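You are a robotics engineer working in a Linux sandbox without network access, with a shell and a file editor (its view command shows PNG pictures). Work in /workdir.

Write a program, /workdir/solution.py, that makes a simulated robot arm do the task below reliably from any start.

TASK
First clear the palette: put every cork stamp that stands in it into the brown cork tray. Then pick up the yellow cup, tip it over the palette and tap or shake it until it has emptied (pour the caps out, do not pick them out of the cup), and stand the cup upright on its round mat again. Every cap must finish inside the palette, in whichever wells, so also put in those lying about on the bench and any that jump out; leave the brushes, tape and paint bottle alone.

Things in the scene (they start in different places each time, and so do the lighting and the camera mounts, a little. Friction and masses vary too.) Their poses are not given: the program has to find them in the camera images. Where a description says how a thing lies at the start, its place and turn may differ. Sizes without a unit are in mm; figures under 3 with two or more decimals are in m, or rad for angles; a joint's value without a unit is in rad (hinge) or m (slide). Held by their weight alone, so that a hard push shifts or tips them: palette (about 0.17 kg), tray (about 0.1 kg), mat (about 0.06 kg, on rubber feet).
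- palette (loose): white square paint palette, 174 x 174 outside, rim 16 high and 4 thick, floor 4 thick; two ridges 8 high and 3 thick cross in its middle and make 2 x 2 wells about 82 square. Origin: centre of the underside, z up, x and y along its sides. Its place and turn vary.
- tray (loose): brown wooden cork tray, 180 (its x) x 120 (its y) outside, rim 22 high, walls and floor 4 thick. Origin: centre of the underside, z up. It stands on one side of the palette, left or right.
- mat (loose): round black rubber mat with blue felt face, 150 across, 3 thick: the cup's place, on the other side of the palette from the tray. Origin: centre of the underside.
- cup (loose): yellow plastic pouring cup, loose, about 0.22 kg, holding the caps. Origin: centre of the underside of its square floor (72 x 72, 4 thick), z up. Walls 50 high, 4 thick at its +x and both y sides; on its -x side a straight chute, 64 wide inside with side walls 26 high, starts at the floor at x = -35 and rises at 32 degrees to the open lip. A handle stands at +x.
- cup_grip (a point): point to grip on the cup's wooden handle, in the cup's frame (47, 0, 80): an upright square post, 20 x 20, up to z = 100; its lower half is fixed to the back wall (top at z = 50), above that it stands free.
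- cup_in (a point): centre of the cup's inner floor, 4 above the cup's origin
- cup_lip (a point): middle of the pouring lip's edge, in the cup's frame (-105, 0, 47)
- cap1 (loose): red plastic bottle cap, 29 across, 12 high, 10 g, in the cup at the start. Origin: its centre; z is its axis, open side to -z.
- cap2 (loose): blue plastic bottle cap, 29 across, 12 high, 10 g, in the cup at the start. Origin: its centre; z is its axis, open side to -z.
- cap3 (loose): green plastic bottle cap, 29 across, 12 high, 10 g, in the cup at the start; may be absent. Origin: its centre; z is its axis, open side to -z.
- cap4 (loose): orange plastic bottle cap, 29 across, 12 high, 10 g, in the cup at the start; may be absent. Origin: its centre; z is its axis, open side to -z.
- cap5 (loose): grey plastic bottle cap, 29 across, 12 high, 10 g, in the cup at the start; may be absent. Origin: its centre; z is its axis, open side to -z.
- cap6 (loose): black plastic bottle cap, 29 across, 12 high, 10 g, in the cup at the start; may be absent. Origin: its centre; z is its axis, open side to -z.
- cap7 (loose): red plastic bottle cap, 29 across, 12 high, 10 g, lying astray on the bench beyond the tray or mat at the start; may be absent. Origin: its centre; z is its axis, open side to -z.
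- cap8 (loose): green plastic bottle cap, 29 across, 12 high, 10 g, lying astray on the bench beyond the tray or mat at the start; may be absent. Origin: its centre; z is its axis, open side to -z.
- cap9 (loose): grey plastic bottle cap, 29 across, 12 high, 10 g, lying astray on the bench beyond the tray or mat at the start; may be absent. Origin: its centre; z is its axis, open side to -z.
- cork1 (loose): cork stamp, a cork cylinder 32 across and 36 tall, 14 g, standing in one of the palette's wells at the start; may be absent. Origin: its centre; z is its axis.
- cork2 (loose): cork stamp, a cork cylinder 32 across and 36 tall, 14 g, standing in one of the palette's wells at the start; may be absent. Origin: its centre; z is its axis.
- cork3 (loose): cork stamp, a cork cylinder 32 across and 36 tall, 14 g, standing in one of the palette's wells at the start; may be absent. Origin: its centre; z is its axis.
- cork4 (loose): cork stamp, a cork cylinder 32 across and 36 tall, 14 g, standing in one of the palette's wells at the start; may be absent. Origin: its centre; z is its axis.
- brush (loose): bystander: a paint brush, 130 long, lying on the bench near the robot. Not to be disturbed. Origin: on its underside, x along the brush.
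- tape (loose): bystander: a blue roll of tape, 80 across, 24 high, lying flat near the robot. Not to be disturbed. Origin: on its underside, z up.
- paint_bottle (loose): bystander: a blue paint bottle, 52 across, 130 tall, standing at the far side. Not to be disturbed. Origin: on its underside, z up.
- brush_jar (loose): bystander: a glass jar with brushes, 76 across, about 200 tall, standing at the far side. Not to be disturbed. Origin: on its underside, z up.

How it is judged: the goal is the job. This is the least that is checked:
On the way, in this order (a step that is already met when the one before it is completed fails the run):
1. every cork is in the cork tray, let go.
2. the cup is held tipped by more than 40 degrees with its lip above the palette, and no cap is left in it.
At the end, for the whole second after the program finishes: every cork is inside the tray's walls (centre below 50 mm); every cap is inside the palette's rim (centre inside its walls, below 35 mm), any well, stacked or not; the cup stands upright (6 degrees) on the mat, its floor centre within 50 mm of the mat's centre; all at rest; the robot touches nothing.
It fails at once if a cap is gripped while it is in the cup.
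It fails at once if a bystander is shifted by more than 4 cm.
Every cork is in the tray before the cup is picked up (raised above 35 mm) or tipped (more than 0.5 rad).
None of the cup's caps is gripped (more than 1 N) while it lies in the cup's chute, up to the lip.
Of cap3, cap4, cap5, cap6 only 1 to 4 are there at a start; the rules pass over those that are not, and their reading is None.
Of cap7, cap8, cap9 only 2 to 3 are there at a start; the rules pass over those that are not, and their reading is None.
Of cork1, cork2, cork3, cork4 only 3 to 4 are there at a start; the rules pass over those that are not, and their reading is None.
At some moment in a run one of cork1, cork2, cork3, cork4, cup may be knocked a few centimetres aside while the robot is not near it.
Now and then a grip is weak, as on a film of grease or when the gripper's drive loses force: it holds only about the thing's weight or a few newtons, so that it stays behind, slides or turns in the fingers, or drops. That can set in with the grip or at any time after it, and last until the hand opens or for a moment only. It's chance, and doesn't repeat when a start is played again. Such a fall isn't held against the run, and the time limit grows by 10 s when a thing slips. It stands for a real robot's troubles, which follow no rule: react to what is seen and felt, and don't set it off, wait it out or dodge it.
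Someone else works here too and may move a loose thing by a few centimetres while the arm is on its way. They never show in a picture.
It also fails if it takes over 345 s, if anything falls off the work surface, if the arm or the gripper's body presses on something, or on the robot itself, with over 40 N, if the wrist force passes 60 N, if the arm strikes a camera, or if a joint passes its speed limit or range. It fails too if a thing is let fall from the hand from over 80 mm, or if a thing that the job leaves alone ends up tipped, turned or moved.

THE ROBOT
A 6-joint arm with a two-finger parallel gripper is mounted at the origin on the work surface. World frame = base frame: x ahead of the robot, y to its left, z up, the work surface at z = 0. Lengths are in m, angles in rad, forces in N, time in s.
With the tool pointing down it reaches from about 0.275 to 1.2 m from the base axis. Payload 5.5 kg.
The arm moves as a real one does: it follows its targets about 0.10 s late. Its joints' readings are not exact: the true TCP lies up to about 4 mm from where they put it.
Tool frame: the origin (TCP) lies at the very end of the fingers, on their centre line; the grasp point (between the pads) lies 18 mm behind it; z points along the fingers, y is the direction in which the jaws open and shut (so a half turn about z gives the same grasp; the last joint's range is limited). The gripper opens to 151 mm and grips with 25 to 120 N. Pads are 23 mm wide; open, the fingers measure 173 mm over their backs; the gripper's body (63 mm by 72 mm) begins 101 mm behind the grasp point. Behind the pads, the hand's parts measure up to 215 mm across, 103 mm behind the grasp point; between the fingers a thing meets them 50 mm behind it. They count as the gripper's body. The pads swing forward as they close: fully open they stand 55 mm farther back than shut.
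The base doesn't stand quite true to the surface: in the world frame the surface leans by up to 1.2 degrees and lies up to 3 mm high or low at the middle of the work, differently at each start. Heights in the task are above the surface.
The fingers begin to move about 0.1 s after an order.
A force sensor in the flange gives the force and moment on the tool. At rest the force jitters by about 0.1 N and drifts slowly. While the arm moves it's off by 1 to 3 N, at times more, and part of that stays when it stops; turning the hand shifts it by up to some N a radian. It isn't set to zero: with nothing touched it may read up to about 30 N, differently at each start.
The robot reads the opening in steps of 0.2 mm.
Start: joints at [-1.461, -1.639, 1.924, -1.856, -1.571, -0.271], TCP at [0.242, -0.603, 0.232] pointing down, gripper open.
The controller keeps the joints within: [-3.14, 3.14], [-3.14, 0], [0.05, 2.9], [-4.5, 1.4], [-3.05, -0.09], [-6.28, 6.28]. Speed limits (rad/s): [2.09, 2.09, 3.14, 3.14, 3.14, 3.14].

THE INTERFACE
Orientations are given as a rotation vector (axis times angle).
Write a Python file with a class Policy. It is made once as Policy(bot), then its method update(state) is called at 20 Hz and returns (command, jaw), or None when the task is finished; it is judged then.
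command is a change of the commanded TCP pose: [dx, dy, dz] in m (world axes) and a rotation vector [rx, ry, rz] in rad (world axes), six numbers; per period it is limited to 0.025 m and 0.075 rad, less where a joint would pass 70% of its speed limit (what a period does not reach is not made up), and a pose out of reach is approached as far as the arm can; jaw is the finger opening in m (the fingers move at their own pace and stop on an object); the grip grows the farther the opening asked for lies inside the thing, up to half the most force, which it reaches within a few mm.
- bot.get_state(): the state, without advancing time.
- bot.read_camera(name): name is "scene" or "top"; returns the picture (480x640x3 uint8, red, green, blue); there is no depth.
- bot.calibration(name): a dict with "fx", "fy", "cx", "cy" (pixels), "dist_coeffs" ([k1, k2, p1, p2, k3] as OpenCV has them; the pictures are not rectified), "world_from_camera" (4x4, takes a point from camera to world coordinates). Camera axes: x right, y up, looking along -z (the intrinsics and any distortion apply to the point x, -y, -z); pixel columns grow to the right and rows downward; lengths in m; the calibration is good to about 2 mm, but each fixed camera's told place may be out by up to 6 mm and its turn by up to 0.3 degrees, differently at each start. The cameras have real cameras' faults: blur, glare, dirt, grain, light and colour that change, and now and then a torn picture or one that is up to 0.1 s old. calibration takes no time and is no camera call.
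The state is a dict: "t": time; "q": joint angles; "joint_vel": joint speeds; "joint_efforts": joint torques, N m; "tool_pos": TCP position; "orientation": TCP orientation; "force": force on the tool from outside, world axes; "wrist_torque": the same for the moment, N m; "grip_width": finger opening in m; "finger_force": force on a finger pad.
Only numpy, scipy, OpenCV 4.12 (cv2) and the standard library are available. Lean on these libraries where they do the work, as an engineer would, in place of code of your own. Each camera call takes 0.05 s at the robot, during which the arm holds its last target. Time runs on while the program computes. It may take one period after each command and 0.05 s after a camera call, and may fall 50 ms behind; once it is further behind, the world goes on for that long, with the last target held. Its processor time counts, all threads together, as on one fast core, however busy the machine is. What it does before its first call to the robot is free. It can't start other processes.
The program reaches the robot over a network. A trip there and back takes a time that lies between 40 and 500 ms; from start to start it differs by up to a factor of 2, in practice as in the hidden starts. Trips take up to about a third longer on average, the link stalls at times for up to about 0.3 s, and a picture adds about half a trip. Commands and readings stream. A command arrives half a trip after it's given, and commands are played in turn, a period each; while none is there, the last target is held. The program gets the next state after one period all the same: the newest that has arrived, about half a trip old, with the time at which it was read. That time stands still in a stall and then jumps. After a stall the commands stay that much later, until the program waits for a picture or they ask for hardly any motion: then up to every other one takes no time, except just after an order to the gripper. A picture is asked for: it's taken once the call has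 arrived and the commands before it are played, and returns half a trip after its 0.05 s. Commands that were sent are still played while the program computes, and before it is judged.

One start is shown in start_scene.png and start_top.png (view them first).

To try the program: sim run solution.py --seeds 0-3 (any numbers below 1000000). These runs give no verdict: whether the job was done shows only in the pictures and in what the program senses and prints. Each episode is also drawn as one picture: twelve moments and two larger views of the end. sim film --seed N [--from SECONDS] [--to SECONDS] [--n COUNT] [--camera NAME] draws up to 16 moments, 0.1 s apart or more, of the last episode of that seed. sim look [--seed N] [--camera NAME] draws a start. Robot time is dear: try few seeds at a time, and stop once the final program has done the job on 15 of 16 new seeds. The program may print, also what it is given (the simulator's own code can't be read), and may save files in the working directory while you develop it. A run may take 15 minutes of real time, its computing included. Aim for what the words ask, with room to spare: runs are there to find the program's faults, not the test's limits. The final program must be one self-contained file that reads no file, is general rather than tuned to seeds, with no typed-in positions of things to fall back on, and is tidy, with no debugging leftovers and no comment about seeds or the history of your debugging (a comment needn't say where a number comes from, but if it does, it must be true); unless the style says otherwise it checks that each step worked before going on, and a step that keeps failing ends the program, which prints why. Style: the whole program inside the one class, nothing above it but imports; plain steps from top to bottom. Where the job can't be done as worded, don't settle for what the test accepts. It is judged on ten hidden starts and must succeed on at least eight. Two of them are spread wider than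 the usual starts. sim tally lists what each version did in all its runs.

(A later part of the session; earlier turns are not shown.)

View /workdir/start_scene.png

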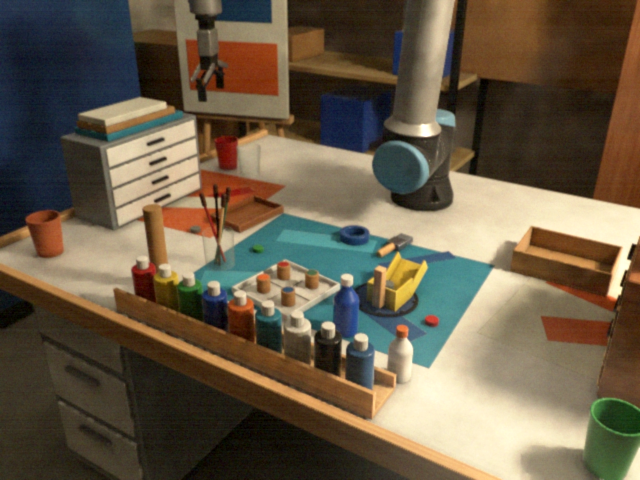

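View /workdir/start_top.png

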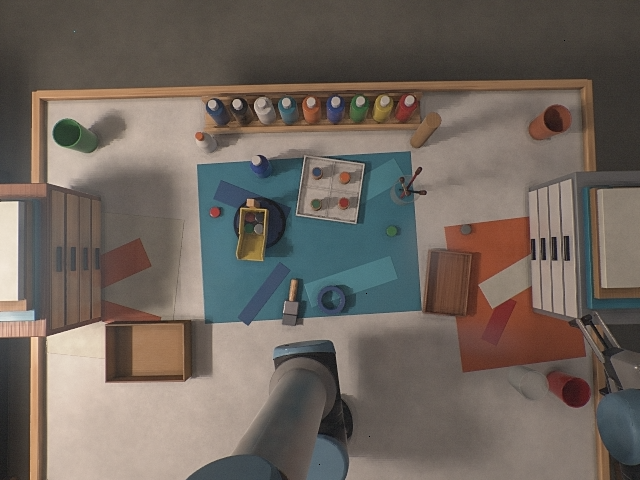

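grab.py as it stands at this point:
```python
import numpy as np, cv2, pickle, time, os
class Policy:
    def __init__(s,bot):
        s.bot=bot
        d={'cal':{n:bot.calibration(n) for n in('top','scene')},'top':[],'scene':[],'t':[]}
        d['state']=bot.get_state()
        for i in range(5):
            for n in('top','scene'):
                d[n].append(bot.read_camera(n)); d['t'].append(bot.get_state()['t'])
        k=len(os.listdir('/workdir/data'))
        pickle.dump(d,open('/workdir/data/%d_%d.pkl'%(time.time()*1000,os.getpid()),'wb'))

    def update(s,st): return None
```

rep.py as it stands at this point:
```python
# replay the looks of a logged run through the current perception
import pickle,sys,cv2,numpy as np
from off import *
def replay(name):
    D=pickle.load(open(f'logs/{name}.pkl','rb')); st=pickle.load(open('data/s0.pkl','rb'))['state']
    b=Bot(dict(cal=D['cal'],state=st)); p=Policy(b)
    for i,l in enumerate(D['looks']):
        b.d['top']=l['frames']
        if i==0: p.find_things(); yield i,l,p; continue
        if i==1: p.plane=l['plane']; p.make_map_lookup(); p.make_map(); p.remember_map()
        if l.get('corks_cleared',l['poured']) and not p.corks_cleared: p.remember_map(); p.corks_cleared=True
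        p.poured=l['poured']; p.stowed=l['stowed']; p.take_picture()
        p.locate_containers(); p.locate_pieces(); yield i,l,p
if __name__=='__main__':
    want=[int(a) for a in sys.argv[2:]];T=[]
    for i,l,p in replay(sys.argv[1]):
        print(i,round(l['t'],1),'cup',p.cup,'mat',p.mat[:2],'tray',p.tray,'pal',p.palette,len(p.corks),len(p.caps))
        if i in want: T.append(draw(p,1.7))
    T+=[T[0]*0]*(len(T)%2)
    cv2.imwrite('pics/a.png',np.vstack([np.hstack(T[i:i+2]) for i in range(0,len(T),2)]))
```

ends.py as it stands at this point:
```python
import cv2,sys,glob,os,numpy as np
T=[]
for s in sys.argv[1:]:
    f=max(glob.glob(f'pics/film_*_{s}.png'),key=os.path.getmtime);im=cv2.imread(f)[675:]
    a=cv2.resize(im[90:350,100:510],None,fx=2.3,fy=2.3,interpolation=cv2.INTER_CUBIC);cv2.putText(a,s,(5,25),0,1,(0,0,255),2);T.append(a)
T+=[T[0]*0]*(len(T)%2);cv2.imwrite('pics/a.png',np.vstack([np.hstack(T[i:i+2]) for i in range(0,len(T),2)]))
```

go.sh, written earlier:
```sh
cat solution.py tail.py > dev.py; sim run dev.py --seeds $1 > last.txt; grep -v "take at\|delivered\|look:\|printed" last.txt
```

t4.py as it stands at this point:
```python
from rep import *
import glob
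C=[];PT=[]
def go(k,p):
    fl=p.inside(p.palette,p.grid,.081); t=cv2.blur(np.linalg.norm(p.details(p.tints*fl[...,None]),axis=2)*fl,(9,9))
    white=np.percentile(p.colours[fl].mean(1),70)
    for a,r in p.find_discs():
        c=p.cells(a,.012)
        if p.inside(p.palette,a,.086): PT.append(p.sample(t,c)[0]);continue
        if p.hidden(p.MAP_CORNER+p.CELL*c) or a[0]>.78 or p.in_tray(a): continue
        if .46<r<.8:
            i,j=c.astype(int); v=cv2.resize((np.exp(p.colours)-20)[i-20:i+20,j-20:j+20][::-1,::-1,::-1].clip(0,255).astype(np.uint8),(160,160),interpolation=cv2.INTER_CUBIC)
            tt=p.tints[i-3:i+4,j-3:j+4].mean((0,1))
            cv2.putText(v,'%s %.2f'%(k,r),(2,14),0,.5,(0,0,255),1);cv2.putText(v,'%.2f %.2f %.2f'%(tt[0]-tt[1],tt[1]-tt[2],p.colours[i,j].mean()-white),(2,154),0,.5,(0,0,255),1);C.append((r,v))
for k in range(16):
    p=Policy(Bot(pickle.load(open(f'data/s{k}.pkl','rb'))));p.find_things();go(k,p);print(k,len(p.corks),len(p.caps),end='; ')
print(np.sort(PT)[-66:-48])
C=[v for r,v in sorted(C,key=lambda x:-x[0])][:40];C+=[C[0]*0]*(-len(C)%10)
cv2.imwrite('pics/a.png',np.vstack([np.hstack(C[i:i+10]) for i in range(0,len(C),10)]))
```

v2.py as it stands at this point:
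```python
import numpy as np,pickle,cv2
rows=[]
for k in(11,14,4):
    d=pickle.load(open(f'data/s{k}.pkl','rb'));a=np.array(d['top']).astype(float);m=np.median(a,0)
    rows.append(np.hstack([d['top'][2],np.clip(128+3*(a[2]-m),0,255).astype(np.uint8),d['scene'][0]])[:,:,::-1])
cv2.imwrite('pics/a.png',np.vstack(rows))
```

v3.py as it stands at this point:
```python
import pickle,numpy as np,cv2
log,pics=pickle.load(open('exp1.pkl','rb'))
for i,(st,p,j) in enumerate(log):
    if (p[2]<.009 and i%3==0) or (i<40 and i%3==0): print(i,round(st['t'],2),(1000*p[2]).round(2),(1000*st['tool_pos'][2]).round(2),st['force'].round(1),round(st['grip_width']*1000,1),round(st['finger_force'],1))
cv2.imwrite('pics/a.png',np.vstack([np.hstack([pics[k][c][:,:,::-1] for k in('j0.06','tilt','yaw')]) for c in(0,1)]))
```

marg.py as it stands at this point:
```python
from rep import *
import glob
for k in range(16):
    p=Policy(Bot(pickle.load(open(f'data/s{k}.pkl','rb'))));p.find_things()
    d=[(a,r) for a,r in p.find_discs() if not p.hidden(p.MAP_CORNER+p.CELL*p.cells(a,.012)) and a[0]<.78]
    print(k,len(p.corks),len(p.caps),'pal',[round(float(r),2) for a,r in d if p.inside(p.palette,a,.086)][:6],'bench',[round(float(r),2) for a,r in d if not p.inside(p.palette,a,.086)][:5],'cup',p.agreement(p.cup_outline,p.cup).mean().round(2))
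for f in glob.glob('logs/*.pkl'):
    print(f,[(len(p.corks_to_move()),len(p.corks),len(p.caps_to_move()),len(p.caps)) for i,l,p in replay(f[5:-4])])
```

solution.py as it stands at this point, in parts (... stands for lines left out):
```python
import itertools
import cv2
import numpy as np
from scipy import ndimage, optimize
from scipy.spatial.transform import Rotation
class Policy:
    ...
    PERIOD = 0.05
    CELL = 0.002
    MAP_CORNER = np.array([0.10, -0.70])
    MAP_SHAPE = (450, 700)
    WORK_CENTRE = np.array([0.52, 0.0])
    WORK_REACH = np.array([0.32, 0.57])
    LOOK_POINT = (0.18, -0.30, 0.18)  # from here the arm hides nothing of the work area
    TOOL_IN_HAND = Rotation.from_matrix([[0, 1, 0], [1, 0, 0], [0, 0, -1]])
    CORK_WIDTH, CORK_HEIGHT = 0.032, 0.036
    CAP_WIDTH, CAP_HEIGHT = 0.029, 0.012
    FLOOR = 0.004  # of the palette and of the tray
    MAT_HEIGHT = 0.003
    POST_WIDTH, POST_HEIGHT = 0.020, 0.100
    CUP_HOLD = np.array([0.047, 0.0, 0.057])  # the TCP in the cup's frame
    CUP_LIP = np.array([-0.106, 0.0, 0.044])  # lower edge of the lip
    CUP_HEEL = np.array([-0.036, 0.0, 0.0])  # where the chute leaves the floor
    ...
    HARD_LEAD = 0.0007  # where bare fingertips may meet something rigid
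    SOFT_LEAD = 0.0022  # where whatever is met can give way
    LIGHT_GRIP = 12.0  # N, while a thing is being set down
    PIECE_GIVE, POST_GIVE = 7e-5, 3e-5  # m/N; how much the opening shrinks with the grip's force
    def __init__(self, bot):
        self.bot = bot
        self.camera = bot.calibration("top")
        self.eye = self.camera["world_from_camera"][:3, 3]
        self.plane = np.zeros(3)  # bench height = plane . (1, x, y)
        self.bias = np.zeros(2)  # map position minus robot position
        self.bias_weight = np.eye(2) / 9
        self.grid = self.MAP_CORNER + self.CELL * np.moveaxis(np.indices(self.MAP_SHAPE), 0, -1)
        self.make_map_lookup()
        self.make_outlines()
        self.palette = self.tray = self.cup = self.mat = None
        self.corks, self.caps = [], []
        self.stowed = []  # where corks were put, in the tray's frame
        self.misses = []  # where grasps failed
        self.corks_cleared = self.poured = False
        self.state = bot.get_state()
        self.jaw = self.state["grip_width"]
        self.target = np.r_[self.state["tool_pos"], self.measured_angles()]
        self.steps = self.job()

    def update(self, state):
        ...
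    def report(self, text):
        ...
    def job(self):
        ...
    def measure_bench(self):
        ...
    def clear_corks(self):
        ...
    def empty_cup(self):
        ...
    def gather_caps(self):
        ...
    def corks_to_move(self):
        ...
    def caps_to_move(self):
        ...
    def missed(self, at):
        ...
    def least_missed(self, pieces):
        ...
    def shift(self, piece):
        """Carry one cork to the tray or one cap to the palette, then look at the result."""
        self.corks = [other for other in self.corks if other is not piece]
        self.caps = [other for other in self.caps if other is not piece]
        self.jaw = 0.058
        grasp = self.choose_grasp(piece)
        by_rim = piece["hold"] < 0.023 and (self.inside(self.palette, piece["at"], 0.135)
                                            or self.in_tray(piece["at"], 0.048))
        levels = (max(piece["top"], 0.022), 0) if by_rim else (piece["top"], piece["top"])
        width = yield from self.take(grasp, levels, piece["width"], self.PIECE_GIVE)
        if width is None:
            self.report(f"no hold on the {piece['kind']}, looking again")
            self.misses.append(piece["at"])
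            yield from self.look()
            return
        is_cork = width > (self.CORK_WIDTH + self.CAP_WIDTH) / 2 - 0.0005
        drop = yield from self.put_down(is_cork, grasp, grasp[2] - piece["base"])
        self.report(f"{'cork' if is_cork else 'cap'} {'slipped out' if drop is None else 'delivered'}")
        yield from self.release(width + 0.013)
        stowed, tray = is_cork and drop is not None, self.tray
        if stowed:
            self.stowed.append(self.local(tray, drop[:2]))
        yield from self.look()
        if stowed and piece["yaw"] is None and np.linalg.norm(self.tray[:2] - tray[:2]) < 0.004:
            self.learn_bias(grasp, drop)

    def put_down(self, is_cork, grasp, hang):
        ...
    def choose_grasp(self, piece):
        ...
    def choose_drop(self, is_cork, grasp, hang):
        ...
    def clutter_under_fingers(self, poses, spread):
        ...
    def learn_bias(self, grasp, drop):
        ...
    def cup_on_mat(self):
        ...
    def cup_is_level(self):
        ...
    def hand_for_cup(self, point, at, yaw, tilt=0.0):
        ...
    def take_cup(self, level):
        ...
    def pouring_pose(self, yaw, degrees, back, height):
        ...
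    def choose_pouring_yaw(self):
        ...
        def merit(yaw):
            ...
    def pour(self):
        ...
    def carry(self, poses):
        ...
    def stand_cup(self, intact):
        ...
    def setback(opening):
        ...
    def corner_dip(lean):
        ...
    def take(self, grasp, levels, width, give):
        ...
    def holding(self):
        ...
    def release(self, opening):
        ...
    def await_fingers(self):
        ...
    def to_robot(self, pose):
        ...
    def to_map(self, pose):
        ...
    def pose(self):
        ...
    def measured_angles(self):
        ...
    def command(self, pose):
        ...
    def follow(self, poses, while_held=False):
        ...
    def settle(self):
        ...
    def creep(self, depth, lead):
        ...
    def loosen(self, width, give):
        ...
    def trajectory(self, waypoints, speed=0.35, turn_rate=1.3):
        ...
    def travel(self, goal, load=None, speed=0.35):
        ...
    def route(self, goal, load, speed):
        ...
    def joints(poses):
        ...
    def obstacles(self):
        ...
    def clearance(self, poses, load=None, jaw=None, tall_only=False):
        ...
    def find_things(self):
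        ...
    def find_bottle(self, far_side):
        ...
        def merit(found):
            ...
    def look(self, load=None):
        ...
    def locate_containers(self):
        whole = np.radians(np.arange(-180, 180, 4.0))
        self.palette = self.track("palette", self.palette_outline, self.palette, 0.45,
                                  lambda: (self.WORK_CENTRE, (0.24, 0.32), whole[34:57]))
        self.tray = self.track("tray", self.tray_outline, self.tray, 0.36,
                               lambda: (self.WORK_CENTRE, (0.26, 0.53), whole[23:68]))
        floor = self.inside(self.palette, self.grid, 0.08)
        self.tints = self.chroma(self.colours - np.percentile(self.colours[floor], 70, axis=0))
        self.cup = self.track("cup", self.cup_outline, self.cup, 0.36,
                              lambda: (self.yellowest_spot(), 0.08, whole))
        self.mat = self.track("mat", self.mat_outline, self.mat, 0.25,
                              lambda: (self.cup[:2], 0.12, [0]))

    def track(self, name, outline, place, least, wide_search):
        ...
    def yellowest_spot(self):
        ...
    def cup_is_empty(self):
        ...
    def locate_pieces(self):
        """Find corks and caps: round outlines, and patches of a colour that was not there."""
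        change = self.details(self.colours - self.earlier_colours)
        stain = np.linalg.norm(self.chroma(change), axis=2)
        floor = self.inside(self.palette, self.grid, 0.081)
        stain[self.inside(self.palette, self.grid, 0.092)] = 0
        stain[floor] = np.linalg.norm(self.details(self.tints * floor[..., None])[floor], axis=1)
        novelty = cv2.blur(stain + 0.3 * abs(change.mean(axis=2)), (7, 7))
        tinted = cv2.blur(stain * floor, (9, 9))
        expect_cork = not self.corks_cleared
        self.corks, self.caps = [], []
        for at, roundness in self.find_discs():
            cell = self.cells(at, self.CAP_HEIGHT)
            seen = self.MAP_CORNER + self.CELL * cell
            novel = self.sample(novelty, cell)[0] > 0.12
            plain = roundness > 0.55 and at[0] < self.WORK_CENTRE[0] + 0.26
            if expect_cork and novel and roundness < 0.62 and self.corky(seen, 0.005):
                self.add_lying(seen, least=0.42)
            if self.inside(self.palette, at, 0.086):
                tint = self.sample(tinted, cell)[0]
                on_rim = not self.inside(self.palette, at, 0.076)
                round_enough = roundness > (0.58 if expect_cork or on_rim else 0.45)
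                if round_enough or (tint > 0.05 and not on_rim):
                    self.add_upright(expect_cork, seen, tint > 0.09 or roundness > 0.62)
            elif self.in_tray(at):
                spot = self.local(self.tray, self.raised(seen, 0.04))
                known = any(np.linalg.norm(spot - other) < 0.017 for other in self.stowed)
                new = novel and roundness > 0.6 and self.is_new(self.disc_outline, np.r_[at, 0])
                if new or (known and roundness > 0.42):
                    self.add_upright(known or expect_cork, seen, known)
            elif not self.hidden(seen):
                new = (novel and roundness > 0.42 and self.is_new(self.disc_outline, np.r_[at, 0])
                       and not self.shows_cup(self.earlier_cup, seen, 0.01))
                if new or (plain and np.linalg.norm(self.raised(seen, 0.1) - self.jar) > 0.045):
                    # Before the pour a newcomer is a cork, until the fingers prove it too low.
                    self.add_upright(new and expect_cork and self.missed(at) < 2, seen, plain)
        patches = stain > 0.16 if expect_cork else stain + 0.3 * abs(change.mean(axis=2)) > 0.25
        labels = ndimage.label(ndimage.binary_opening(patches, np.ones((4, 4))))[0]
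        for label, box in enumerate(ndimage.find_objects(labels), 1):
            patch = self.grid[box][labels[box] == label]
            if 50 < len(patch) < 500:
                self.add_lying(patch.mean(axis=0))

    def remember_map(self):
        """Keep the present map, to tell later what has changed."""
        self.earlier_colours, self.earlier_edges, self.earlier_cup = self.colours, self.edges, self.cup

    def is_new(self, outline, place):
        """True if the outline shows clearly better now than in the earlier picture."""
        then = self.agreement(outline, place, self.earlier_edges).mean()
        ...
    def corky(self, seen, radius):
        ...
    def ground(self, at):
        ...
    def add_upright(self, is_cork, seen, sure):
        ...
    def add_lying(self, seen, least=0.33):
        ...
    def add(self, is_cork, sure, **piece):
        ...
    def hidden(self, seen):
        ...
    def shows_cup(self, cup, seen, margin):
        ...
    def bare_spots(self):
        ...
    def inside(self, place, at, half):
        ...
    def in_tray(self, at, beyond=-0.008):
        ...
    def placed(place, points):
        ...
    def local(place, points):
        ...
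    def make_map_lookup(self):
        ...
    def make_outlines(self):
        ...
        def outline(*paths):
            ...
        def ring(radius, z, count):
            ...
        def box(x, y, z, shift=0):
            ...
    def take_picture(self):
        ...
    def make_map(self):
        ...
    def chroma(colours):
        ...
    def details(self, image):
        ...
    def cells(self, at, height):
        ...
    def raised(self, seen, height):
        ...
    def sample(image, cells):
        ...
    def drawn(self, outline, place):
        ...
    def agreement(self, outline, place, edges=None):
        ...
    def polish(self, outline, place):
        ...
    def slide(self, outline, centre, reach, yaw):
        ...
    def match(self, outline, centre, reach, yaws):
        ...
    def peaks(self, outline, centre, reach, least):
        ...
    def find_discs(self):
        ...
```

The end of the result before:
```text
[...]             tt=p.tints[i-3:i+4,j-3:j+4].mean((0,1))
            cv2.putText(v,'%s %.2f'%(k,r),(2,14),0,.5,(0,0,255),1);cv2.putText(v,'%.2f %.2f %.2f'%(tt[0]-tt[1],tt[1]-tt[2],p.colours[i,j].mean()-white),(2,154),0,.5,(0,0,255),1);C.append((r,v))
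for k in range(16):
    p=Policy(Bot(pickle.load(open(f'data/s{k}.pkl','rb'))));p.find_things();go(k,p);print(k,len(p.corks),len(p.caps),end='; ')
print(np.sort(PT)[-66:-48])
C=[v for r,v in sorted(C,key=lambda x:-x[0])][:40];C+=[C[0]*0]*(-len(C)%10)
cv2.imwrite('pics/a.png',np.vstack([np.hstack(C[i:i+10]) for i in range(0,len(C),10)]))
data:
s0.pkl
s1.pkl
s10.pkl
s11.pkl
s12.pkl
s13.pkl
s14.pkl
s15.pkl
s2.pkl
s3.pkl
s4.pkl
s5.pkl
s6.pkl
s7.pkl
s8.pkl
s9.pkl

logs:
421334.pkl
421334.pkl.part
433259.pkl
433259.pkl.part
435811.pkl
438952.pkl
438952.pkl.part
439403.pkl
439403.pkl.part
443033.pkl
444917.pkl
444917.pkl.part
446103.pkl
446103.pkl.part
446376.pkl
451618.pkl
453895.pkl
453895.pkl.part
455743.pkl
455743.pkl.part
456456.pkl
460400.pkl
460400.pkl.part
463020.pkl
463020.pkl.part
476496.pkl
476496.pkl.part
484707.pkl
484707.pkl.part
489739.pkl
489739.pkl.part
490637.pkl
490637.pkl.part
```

```bash
cd /workdir && sed -n '940,$p' solution.py; sim run grab.py --seeds 305 | tail -3; mv data/1[0-9][0-9][0-9]*_*.pkl data/s305.pkl; ls data; sim tally | tail -40
```

```text
        step = self.CELL * (1 - outline[..., 2].mean() / self.eye[2])
        return (cv2.matchTemplate(window, template, cv2.TM_CCORR),
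                lambda index: np.r_[centre + (index - margin) * step, yaw])

    def match(self, outline, centre, reach, yaws):
        """The best place for an outline, and its score."""
        found = []
        for yaw in yaws:
            scores, place = self.slide(outline, centre, reach, yaw)
            found.append((scores.max(), place(np.unravel_index(scores.argmax(), scores.shape))))
        found.sort(key=lambda item: -item[0])
        return max((self.polish(outline, place) for _, place in found[:2]), key=lambda item: item[1])

    def peaks(self, outline, centre, reach, least):
        """Every place where a round outline scores at least so much, with its score."""
        scores, place = self.slide(outline, centre, reach, 0)
        highest = (scores > least) & (scores == ndimage.maximum_filter(scores, 13))
        return [self.polish(outline, place(index)) for index in np.argwhere(highest)]

    def find_discs(self):
        """Round outlines of a cap's size, best first; the score rewards having no weak quarter."""
        discs = []
        for place, score in self.peaks(self.disc_outline, self.WORK_CENTRE, self.WORK_REACH, 0.27):
            around = self.agreement(self.disc_outline, place)
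            quarters = ndimage.uniform_filter1d(around, len(around) // 4, mode="wrap")
            discs.append((place[:2], score + 0.4 * quarters.min()))
        return sorted(discs, key=lambda disc: -disc[1])
seed 305: ran (6.49 s)
  peaks (forces smoothed over 0.04 s; joint_speed as a share of its limit): {'wrist_N': 0.04, 'joint_speed': 0.0}
1 run
s0.pkl
s1.pkl
s10.pkl
s11.pkl
s12.pkl
s13.pkl
s14.pkl
s15.pkl
s2.pkl
s3.pkl
s305.pkl
s4.pkl
s5.pkl
s6.pkl
s7.pkl
s8.pkl
s9.pkl
versions 1-3: 20 runs
version 4, dev.py: 1 runs, on seeds 1; peak wrist force 22 N, highest fall 8 mm, largest shift of a thing to be left alone 0 mm
version 5, dev.py: 1 runs, on seeds 1; peak wrist force 54 N, highest fall 7 mm, largest shift of a thing to be left alone 0 mm
version 6, dev.py: 4 runs, on seeds 2-5; peak wrist force 25 N, highest fall 9 mm, largest shift of a thing to be left alone 0 mm
version 7, dev.py: 4 runs, on seeds 6-9; peak wrist force 27 N, highest fall 8 mm, largest shift of a thing to be left alone 0 mm
version 8, dev_drop.py: 4 runs, on seeds 10-13; peak wrist force 60 N, highest fall 8 mm, largest shift of a thing to be left alone 0 mm
version 9, dev.py: 5 runs, on seeds 0,12-15; peak wrist force 30 N, highest fall 10 mm, largest shift of a thing to be left alone 0 mm
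version 10, dev_drop.py: 2 runs, on seeds 13-14; peak wrist force 24 N, highest fall 38 mm, largest shift of a thing to be left alone 0 mm
version 11, solution.py: 4 runs, on seeds 100-103; peak wrist force 27 N, highest fall 8 mm, largest shift of a thing to be left alone 0 mm
version 12, dev.py: 1 runs, on seeds 102; peak wrist force 23 N, highest fall 12 mm, largest shift of a thing to be left alone 0 mm
version 13, solution.py: 8 runs, on seeds 200-207; peak wrist force 28 N, highest fall 8 mm, largest shift of a thing to be left alone 0 mm
version 14, dev.py: 2 runs, on seeds 201-202; peak wrist force 26 N, highest fall 6 mm, largest shift of a thing to be left alone 0 mm
version 15, solution.py as it stands: 8 runs, on seeds 300-307; peak wrist force 42 N, highest fall 7 mm, largest shift of a thing to be left alone 0 mm
```

```bash
cd /workdir && cat > t5.py <<'E'
from rep import *
C=[]
def go(k,p):
    fl=p.inside(p.palette,p.grid,.081)
    white=np.percentile(p.colours[fl].mean(1),70)
    for a,r in p.find_discs():
        c=p.cells(a,.012)
        if p.inside(p.palette,a,.086): continue
        if p.hidden(p.MAP_CORNER+p.CELL*c) or a[0]>.78 or p.in_tray(a): continue
        if .36<r<.7:
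            i,j=c.astype(int); v=cv2.resize((np.exp(p.colours)-20)[i-20:i+20,j-20:j+20][::-1,::-1,::-1].clip(0,255).astype(np.uint8),(160,160),interpolation=cv2.INTER_CUBIC)
            tt=p.tints[i-3:i+4,j-3:j+4].mean((0,1))
            cv2.putText(v,'%s %.2f'%(k,r),(2,14),0,.5,(0,0,255),1);cv2.putText(v,'%.2f %.2f %.2f'%(tt[0]-tt[1],tt[1]-tt[2],p.colours[i,j].mean()-white),(2,154),0,.5,(0,0,255),1);C.append((r,v))
for k in [305]+list(range(16)):
    p=Policy(Bot(pickle.load(open(f'data/s{k}.pkl','rb'))));p.find_things();go(k,p);print(k,len(p.corks),len(p.caps),end='; ')
    if k==305: cv2.imwrite('pics/b.png',draw(p,2))
C=[v for r,v in sorted(C,key=lambda x:-x[0])][:60];C+=[C[0]*0]*(-len(C)%10)
cv2.imwrite('pics/a.png',np.vstack([np.hstack(C[i:i+10]) for i in range(0,len(C),10)]))
E
python3 t5.py
```

View /workdir/pics/b.png

View /workdir/pics/a.png

```text
305 4 3; 0 4 2; 1 4 2; 2 3 2; 3 3 2; 4 3 3; 5 4 3; 6 3 3; 7 3 2; 8 3 3; 9 4 3; 10 4 2; 11 3 3; 12 4 2; 13 3 3; 14 3 3; 15 4 3;
```

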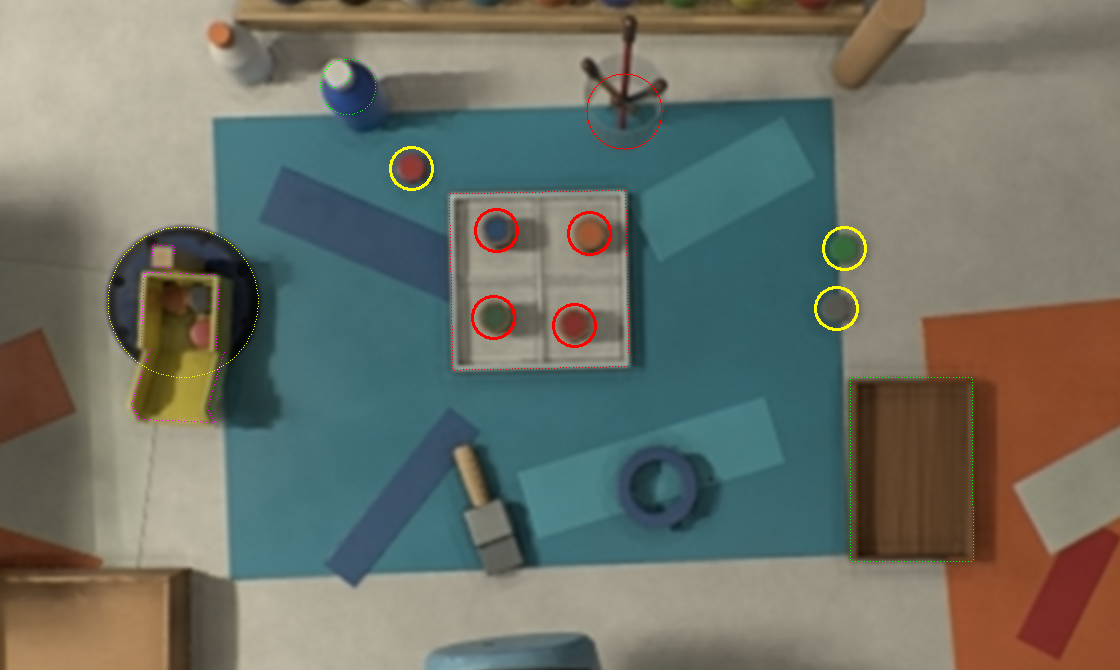

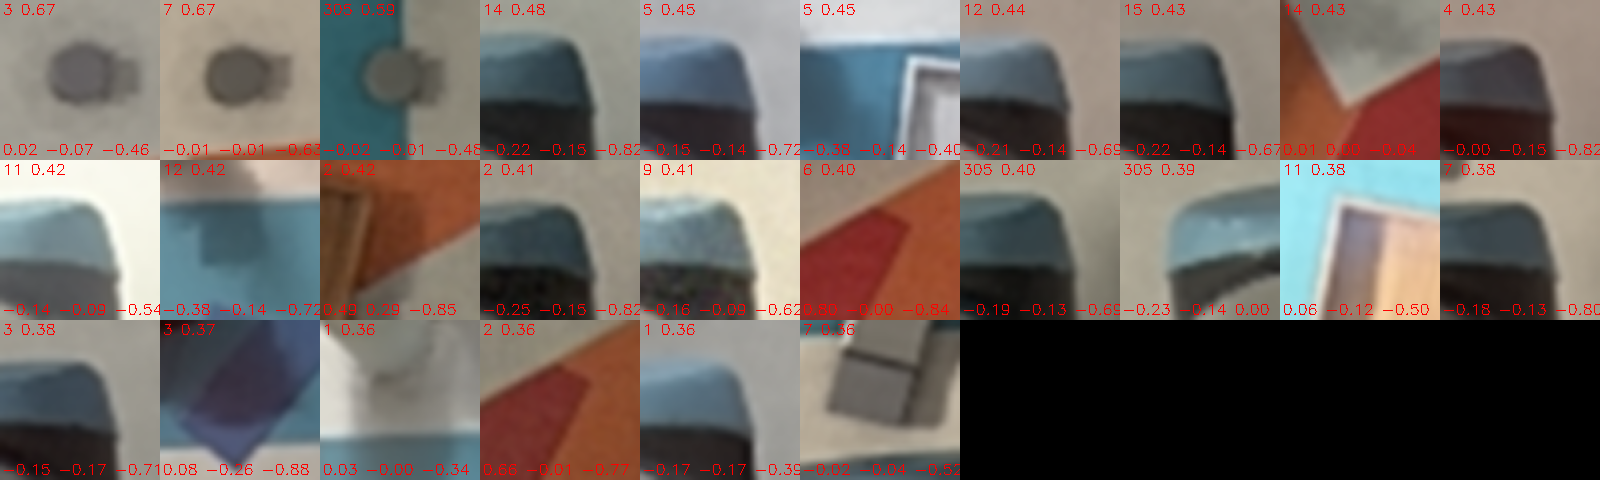

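```bash
cd /workdir && cp solution.py v15.py && python3 - <<'E'
s=open('solution.py').read()
def rep(a,b):
    global s
    assert s.count(a)==1,a
    s=s.replace(a,b)
rep('''        self.misses = []  # where grasps failed
''','''        self.misses = []  # where grasps failed
        self.strays = []  # where caps have plainly been seen on the bench and not been picked up
''')
rep('''        is_cork = width > (self.CORK_WIDTH + self.CAP_WIDTH) / 2 - 0.0005
''','''        self.strays = [at for at in self.strays if np.linalg.norm(at - piece["at"]) > 0.015]
        is_cork = width > (self.CORK_WIDTH + self.CAP_WIDTH) / 2 - 0.0005
''')
rep('''            plain = roundness > 0.55 and at[0] < self.WORK_CENTRE[0] + 0.26
''','')
rep('''                if new or (plain and np.linalg.norm(self.raised(seen, 0.1) - self.jar) > 0.045):
''','''                plain = roundness > 0.55 and self.on_open_bench(seen)
                if plain:
                    self.strays.append(at)
                if new or plain or self.is_faint_cap(at, seen, roundness):
''')
rep('''    def remember_map(self):
''','''    def on_open_bench(self, seen):
        """False among the round things of the far side: the jar's brushes and the paint rack."""
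        return (seen[0] < self.WORK_CENTRE[0] + 0.265
                and np.linalg.norm(self.raised(seen, 0.1) - self.jar) > 0.045)

    def is_faint_cap(self, at, seen, roundness):
        """A weak outline counts where a cap was seen before, or if it is grey and no brush is near."""
        if any(np.linalg.norm(at - stray) < 0.006 for stray in self.strays):
            return roundness > 0.33
        cell = self.cells(seen, 0)
        grey = np.linalg.norm(self.sample(self.tints, cell)) < 0.08
        dark = self.sample(self.colours, cell).mean() < self.white.mean() - 0.3
        return (roundness > 0.44 and grey and dark and self.on_open_bench(seen)
                and at[0] > self.WORK_CENTRE[0] - 0.06)

    def remember_map(self):
''')
rep('''        self.tints = self.chroma(self.colours - np.percentile(self.colours[floor], 70, axis=0))
''','''        self.white = np.percentile(self.colours[floor], 70, axis=0)
        self.tints = self.chroma(self.colours - self.white)
''')
open('solution.py','w').write(s)
E
cat > t6.py <<'E'
from rep import *
import glob,os
xs=[]
for k in [305]+list(range(16)):
    p=Policy(Bot(pickle.load(open(f'data/s{k}.pkl','rb'))));p.find_things();print(k,len(p.corks),len(p.caps),end='; ');xs+=[c['at'][0] for c in p.caps]
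print(np.sort(xs))
import solution
orig=Policy.is_faint_cap
def f(s,at,seen,r):
    x=orig(s,at,seen,r)
    if x: print('   faint',name,at,round(r,2),any(np.linalg.norm(at-q)<.006 for q in s.strays))
    return x
Policy.is_faint_cap=f
for fn in glob.glob('logs/*.pkl'):
    name=os.path.basename(fn)[:-4]
    try:
        for i,l,p in replay(name): pass
    except Exception as e: print(name,'ERR',repr(e)[:50])
E
python3 t6.py; sh go.sh 305
```

```text
305 4 3; 0 4 2; 1 4 2; 2 3 2; 3 3 2; 4 3 3; 5 4 3; 6 3 3; 7 3 2; 8 3 3; 9 4 3; 10 4 2; 11 3 3; 12 4 2; 13 3 3; 14 3 3; 15 4 3; [0.523 0.529 0.545 0.546 0.552 0.559 0.564 0.564 0.565 0.565 0.587 0.588
 0.588 0.589 0.591 0.593 0.596 0.603 0.611 0.617 0.619 0.62  0.623 0.627
 0.632 0.634 0.634 0.641 0.647 0.649 0.654 0.655 0.656 0.656 0.663 0.667
 0.67  0.671 0.672 0.679 0.68  0.698 0.702 0.709]
seed 305: ran (296.74 s, 7.17 s of it while the program computed)
  peaks (forces smoothed over 0.04 s; joint_speed as a share of its limit): {'wrist_N': 22.24, 'joint_speed': 0.56}; upsets: ['tray was moved 32 mm at 6.4 s', 'cork2 knocked at 15.2 s']
    /workdir/logs/470640.pkl
     76.6 s  cork slipped out
    175.0 s  cup tipped and shaken
    186.6 s  cup set down ff 16
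    211.9 s  no hold on the cap, looking again
    226.4 s  cap slipped out
    293.3 s  done: 4 corks seen in the tray, 6 caps seen in the palette, cup on its mat
    plane [0.0004 0.002  0.0179] bias [0.0005 0.004 ]
seed 305 drawn, picture: /workdir/pics/film_65_305.png
1 run
```

```bash
cd /workdir && cat last.txt | cut -c1-130; python3 ends.py 305
```

View /workdir/pics/a.png

```text
seed 305: ran (296.74 s, 7.17 s of it while the program computed)
  peaks (forces smoothed over 0.04 s; joint_speed as a share of its limit): {'wrist_N': 22.24, 'joint_speed': 0.56}; upsets: ['tra
  printed:
    /workdir/logs/470640.pkl
      0.0 s  look: corks 4/4 caps 3/3 cupfill 1.00 bias [0. 0.]
     41.7 s  look: corks 4/4 caps 3/3 cupfill 1.00 bias [0. 0.]
     52.4 s    take at [ 0.541 -0.017  0.022 -0.524  0.     0.   ] -> w 27.1 ff 60
     59.7 s  cork delivered ff 15
     62.4 s  look: corks 3/4 caps 3/3 cupfill 1.00 bias [0. 0.]
     73.3 s    take at [ 0.654 -0.008  0.022  0.     0.     0.   ] -> w 26.9 ff 62
     76.6 s  cork slipped out
     79.2 s  look: corks 3/4 caps 3/3 cupfill 1.00 bias [0.9 3.2]
     90.2 s    take at [ 0.653 -0.008  0.022  0.     0.     0.   ] -> w 27.1 ff 60
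     98.2 s  cork delivered ff 15
    100.9 s  look: corks 2/4 caps 3/3 cupfill 1.00 bias [0.9 3.2]
    111.9 s    take at [ 0.635  0.059  0.022 -0.524  0.     0.   ] -> w 27.1 ff 60
    119.6 s  cork delivered ff 15
    122.3 s  look: corks 1/4 caps 3/3 cupfill 1.00 bias [0.8 3.8]
    133.3 s    take at [0.551 0.06  0.022 0.    0.    0.   ] -> w 27.1 ff 60
    141.2 s  cork delivered ff 15
    143.9 s  look: corks 0/4 caps 3/3 cupfill 1.00 bias [0.5 4. ]
    146.5 s  look: corks 0/4 caps 3/3 cupfill 1.00 bias [0.5 4. ]
    163.7 s    take at [ 0.6    0.357  0.06  -0.031 -0.     0.   ] -> w 18.2 ff 59
    175.0 s  cup tipped and shaken
    186.6 s  cup set down ff 16
    191.1 s  look: corks 0/4 caps 3/7 cupfill 0.00 bias [0.5 4. ]
    211.9 s    take at [ 0.698  0.145  0.002 -0.349  0.     0.   ] -> w 57.6 ff 0
    211.9 s  no hold on the cap, looking again
    214.9 s  look: corks 0/4 caps 3/7 cupfill 0.00 bias [0.5 4. ]
    224.2 s    take at [ 0.619 -0.284  0.002  0.698  0.     0.   ] -> w 23.8 ff 61
    226.4 s  cap slipped out
    229.2 s  look: corks 0/4 caps 3/7 cupfill 0.00 bias [0.5 4. ]
    238.6 s    take at [ 0.617 -0.285  0.002  0.698  0.     0.   ] -> w 23.8 ff 62
    243.6 s  cap delivered ff 19
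    246.4 s  look: corks 0/4 caps 2/7 cupfill 0.00 bias [0.5 4. ]
    255.6 s    take at [ 0.559 -0.276  0.002 -0.524  0.     0.   ] -> w 23.8 ff 61
    261.0 s  cap delivered ff 19
    264.1 s  look: corks 0/4 caps 1/6 cupfill 0.00 bias [0.5 4. ]
    282.6 s    take at [ 0.698  0.145  0.002 -1.396  0.     0.   ] -> w 23.8 ff 62
    287.6 s  cap delivered ff 19
    290.7 s  look: corks 0/4 caps 0/6 cupfill 0.00 bias [0.5 4. ]
    293.3 s  look: corks 0/4 caps 0/6 cupfill 0.00 bias [0.5 4. ]
    293.3 s  done: 4 corks seen in the tray, 6 caps seen in the palette, cup on its mat
    plane [0.0004 0.002  0.0179] bias [0.0005 0.004 ]
seed 305 drawn, picture: /workdir/pics/film_65_305.png
1 run
```

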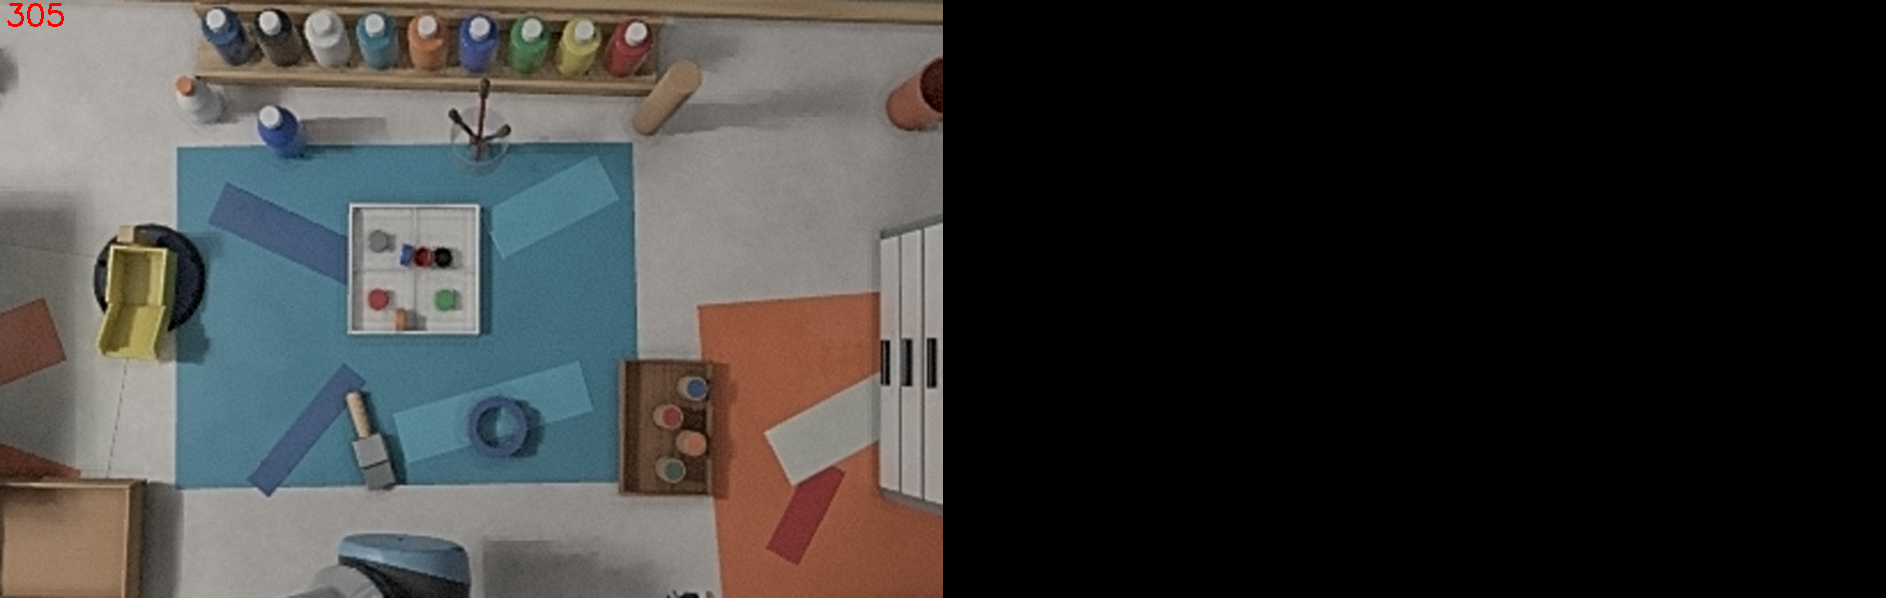

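```bash
cd /workdir && cat pl.py; python3 pl.py 470640 196 212.5 8 | cut -c1-150; python3 pl.py 470640 0 42 20 | cut -c1-150
```

```text
import pickle,sys,numpy as np
L=np.array(pickle.load(open(f'logs/{sys.argv[1]}.pkl','rb'))['L']);a,b,n=map(float,sys.argv[2:5])
for r in L[(L[:,0]>=a)&(L[:,0]<=b)][::int(n)]: print('%.2f z%.1f cz%.1f tip%.0f F(%.1f %.1f %.1f) ff%.1f w%.1f j%.1f T(%.2f %.2f)'%(r[0],r[3]*1e3,r[6]*1e3,np.degrees(r[8]),*r[10:14],r[14]*1e3,r[15]*1e3,*r[16:18]))
196.01 z26.6 cz19.1 tip0 F(-15.4 -12.1 21.5) ff0.0 w57.9 j58.0 T(-0.23 -0.29)
196.41 z19.1 cz18.3 tip0 F(-15.7 -12.2 21.9) ff0.0 w57.9 j58.0 T(-0.24 -0.28)
196.79 z18.4 cz17.7 tip0 F(-15.3 -12.1 22.0) ff0.0 w57.9 j58.0 T(-0.25 -0.28)
197.21 z17.9 cz17.6 tip0 F(-15.8 -12.2 22.6) ff0.0 w57.9 j58.0 T(-0.26 -0.28)
197.60 z17.6 cz16.9 tip0 F(-15.8 -12.4 22.5) ff0.0 w57.9 j58.0 T(-0.26 -0.29)
198.01 z17.0 cz16.3 tip0 F(-15.8 -12.4 22.3) ff0.0 w57.9 j58.0 T(-0.25 -0.29)
198.42 z16.3 cz15.6 tip0 F(-15.4 -12.4 22.4) ff0.0 w57.9 j58.0 T(-0.25 -0.29)
198.80 z15.7 cz15.1 tip0 F(-15.6 -12.0 22.5) ff0.0 w57.9 j58.0 T(-0.25 -0.30)
199.21 z15.2 cz14.6 tip0 F(-16.0 -12.4 22.5) ff0.0 w57.9 j58.0 T(-0.25 -0.28)
199.61 z14.7 cz14.1 tip0 F(-16.3 -12.4 22.2) ff0.0 w57.9 j58.0 T(-0.25 -0.28)
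200.00 z14.2 cz13.5 tip0 F(-16.1 -12.6 22.5) ff0.0 w57.9 j58.0 T(-0.24 -0.28)
200.38 z13.6 cz12.9 tip0 F(-15.9 -12.2 22.4) ff0.0 w57.9 j58.0 T(-0.26 -0.29)
200.80 z13.0 cz12.3 tip0 F(-15.7 -12.6 22.6) ff0.0 w57.9 j58.0 T(-0.25 -0.29)
201.19 z12.5 cz11.8 tip0 F(-16.1 -12.2 22.4) ff0.0 w57.9 j58.0 T(-0.25 -0.28)
201.57 z12.0 cz11.3 tip0 F(-15.7 -12.5 22.6) ff0.0 w57.9 j58.0 T(-0.25 -0.28)
201.99 z11.4 cz10.7 tip0 F(-15.9 -12.4 22.5) ff0.0 w57.9 j58.0 T(-0.26 -0.29)
202.41 z10.8 cz10.1 tip0 F(-16.3 -12.4 22.2) ff0.0 w57.9 j58.0 T(-0.25 -0.28)
202.81 z10.2 cz9.6 tip0 F(-16.3 -12.2 22.1) ff0.0 w57.9 j58.0 T(-0.25 -0.28)
203.21 z9.7 cz9.0 tip0 F(-16.1 -12.0 22.5) ff0.0 w57.9 j58.0 T(-0.24 -0.28)
203.60 z9.1 cz8.5 tip0 F(-16.0 -11.7 22.7) ff0.0 w57.9 j58.0 T(-0.25 -0.29)
203.97 z8.6 cz8.0 tip0 F(-15.5 -12.1 22.5) ff0.0 w57.9 j58.0 T(-0.25 -0.29)
204.42 z8.0 cz7.4 tip0 F(-15.9 -12.2 22.3) ff0.0 w57.9 j58.0 T(-0.25 -0.29)
204.81 z7.5 cz6.8 tip0 F(-16.5 -12.1 22.7) ff0.0 w57.9 j58.0 T(-0.25 -0.29)
205.21 z6.9 cz6.3 tip0 F(-16.1 -12.3 22.8) ff0.0 w57.9 j58.0 T(-0.25 -0.29)
205.58 z6.4 cz5.7 tip0 F(-16.3 -12.5 22.4) ff0.0 w57.9 j58.0 T(-0.26 -0.28)
206.02 z5.8 cz5.2 tip0 F(-15.8 -12.2 22.4) ff0.0 w57.9 j58.0 T(-0.25 -0.29)
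206.39 z5.3 cz4.6 tip0 F(-15.9 -12.1 22.5) ff0.0 w57.9 j58.0 T(-0.25 -0.29)
206.78 z4.7 cz4.1 tip0 F(-15.6 -12.4 22.8) ff0.0 w57.9 j58.0 T(-0.25 -0.29)
207.21 z4.1 cz3.5 tip0 F(-15.9 -12.6 22.8) ff0.0 w57.9 j58.0 T(-0.25 -0.28)
207.61 z3.6 cz2.9 tip0 F(-15.9 -12.4 22.4) ff0.0 w57.9 j58.0 T(-0.26 -0.28)
208.02 z3.0 cz2.4 tip0 F(-15.9 -12.3 22.3) ff0.0 w57.9 j58.0 T(-0.25 -0.29)
208.39 z2.5 cz1.9 tip0 F(-15.9 -11.9 22.5) ff0.0 w57.9 j58.0 T(-0.25 -0.27)
208.82 z1.9 cz1.7 tip0 F(-15.9 -12.3 22.5) ff0.0 w57.9 j18.0 T(-0.24 -0.28)
209.19 z1.7 cz1.7 tip0 F(-16.0 -12.4 22.1) ff0.0 w53.0 j18.0 T(-0.26 -0.30)
209.62 z2.2 cz1.7 tip0 F(-15.8 -13.0 22.9) ff18.0 w27.1 j18.0 T(-0.26 -0.27)
209.97 z1.7 cz1.7 tip0 F(-16.3 -12.6 22.5) ff0.7 w28.9 j18.0 T(-0.25 -0.29)
210.40 z1.7 cz1.7 tip0 F(-16.0 -12.8 22.4) ff0.7 w28.9 j18.0 T(-0.25 -0.29)
210.79 z1.7 cz1.7 tip0 F(-16.0 -13.0 22.4) ff0.7 w28.9 j18.0 T(-0.26 -0.30)
211.17 z1.7 cz1.7 tip0 F(-16.0 -12.9 22.5) ff0.7 w28.9 j18.0 T(-0.26 -0.30)
211.57 z1.7 cz1.7 tip0 F(-16.0 -12.5 22.7) ff0.7 w28.9 j58.0 T(-0.26 -0.30)
211.99 z1.7 cz3.9 tip0 F(-16.3 -12.7 22.6) ff0.0 w57.9 j58.0 T(-0.25 -0.27)
212.40 z2.9 cz54.8 tip0 F(-16.5 -12.2 21.1) ff0.0 w57.9 j58.0 T(-0.26 -0.28)
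0.00 z232.0 cz232.0 tip-0 F(-15.4 -14.7 21.9) ff0.0 w150.9 j150.9 T(-0.35 0.56)
3.94 z228.3 cz222.5 tip-0 F(-15.2 -16.9 22.0) ff0.0 w61.8 j0.0 T(-0.45 0.51)
4.95 z209.3 cz198.4 tip-0 F(-15.4 -13.8 22.6) ff0.0 w0.0 j0.0 T(-0.59 0.12)
5.96 z196.4 cz180.5 tip0 F(-15.8 -13.1 21.4) ff0.0 w-0.0 j0.0 T(-0.20 -0.29)
6.92 z145.4 cz93.1 tip0 F(-17.1 -12.6 21.6) ff0.0 w-0.0 j0.0 T(-0.10 -0.27)
7.96 z60.2 cz18.0 tip0 F(-14.9 -11.8 22.7) ff0.0 w0.0 j0.0 T(-0.11 -0.48)
8.92 z13.9 cz13.2 tip0 F(-16.4 -12.4 22.4) ff0.0 w0.0 j0.0 T(-0.10 -0.29)
9.96 z12.5 cz11.8 tip0 F(-16.2 -12.6 22.5) ff0.0 w0.0 j0.0 T(-0.10 -0.29)
10.97 z11.0 cz10.4 tip0 F(-16.5 -12.8 22.2) ff0.0 w0.0 j0.0 T(-0.10 -0.30)
11.93 z9.6 cz8.9 tip0 F(-15.9 -12.8 22.4) ff0.0 w0.0 j0.0 T(-0.09 -0.30)
12.97 z8.1 cz7.5 tip0 F(-16.3 -12.2 22.4) ff0.0 w-0.0 j0.0 T(-0.09 -0.30)
13.97 z6.7 cz6.1 tip0 F(-16.9 -12.8 22.2) ff0.0 w0.0 j0.0 T(-0.10 -0.28)
14.93 z5.4 cz4.7 tip0 F(-16.1 -12.4 22.3) ff0.0 w-0.0 j0.0 T(-0.09 -0.28)
15.96 z3.9 cz3.3 tip0 F(-16.0 -12.5 22.4) ff0.0 w0.0 j0.0 T(-0.09 -0.30)
16.96 z2.5 cz1.9 tip0 F(-16.3 -12.5 22.8) ff0.0 w-0.0 j0.0 T(-0.10 -0.31)
17.96 z1.1 cz0.5 tip0 F(-16.6 -11.8 22.7) ff0.0 w-0.0 j0.0 T(-0.09 -0.30)
18.97 z-0.3 cz-0.9 tip0 F(-16.1 -12.5 22.2) ff0.0 w-0.0 j0.0 T(-0.09 -0.30)
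19.95 z-1.6 cz-2.3 tip0 F(-16.5 -12.0 22.1) ff0.0 w0.0 j0.0 T(-0.08 -0.30)
20.96 z-3.0 cz-3.7 tip0 F(-15.9 -12.1 22.2) ff0.0 w0.0 j0.0 T(-0.09 -0.30)
21.96 z-4.2 cz3.6 tip0 F(-19.4 -10.3 29.9) ff3.7 w0.0 j0.0 T(0.86 0.88)
22.93 z60.0 cz60.0 tip0 F(-15.9 -11.7 22.7) ff0.0 w0.0 j0.0 T(-0.17 -0.34)
23.94 z60.1 cz60.0 tip0 F(-16.4 -12.8 21.8) ff0.0 w-0.0 j0.0 T(-0.10 -0.30)
24.93 z34.9 cz13.7 tip0 F(-15.8 -12.0 21.9) ff0.0 w-0.0 j0.0 T(0.05 -0.23)
25.94 z13.0 cz12.3 tip0 F(-16.2 -12.4 22.6) ff0.0 w-0.0 j0.0 T(-0.09 -0.31)
26.96 z11.6 cz10.9 tip0 F(-16.5 -12.4 22.2) ff0.0 w-0.0 j0.0 T(-0.09 -0.29)
27.92 z10.3 cz9.6 tip0 F(-16.2 -12.0 22.1) ff0.0 w0.0 j0.0 T(-0.09 -0.29)
28.81 z9.0 cz8.3 tip0 F(-16.4 -12.3 22.6) ff0.0 w0.0 j0.0 T(-0.09 -0.30)
29.97 z7.5 cz6.9 tip0 F(-16.3 -12.0 22.9) ff0.0 w0.0 j0.0 T(-0.09 -0.31)
30.96 z6.3 cz10.6 tip0 F(-20.6 -14.5 33.1) ff5.2 w0.0 j0.0 T(-0.87 1.49)
31.94 z59.9 cz60.0 tip0 F(-19.9 -14.7 22.8) ff0.0 w-0.0 j0.0 T(-0.43 0.15)
32.95 z46.2 cz13.7 tip0 F(-15.1 -11.2 23.1) ff0.0 w0.0 j0.0 T(0.00 -0.64)
33.96 z13.0 cz12.3 tip0 F(-16.0 -12.2 22.4) ff0.0 w0.0 j0.0 T(-0.08 -0.30)
34.97 z11.6 cz11.0 tip0 F(-16.0 -12.1 22.4) ff0.0 w0.0 j0.0 T(-0.09 -0.30)
35.94 z10.3 cz9.6 tip0 F(-16.3 -12.0 22.4) ff0.0 w0.0 j0.0 T(-0.09 -0.30)
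36.97 z8.9 cz8.3 tip0 F(-15.8 -11.7 22.2) ff0.0 w0.0 j0.0 T(-0.09 -0.30)
37.95 z7.5 cz6.9 tip0 F(-15.9 -12.2 22.4) ff0.0 w-0.0 j0.0 T(-0.09 -0.30)
39.08 z20.9 cz60.0 tip0 F(-16.3 -12.5 20.4) ff0.0 w0.0 j0.0 T(-0.08 -0.30)
40.12 z65.3 cz96.2 tip0 F(-16.0 -12.2 21.3) ff0.0 w-0.0 j0.0 T(-0.09 -0.23)
41.13 z140.4 cz188.9 tip0 F(-15.6 -11.7 21.7) ff0.0 w0.0 j0.0 T(-0.11 -0.31)
```

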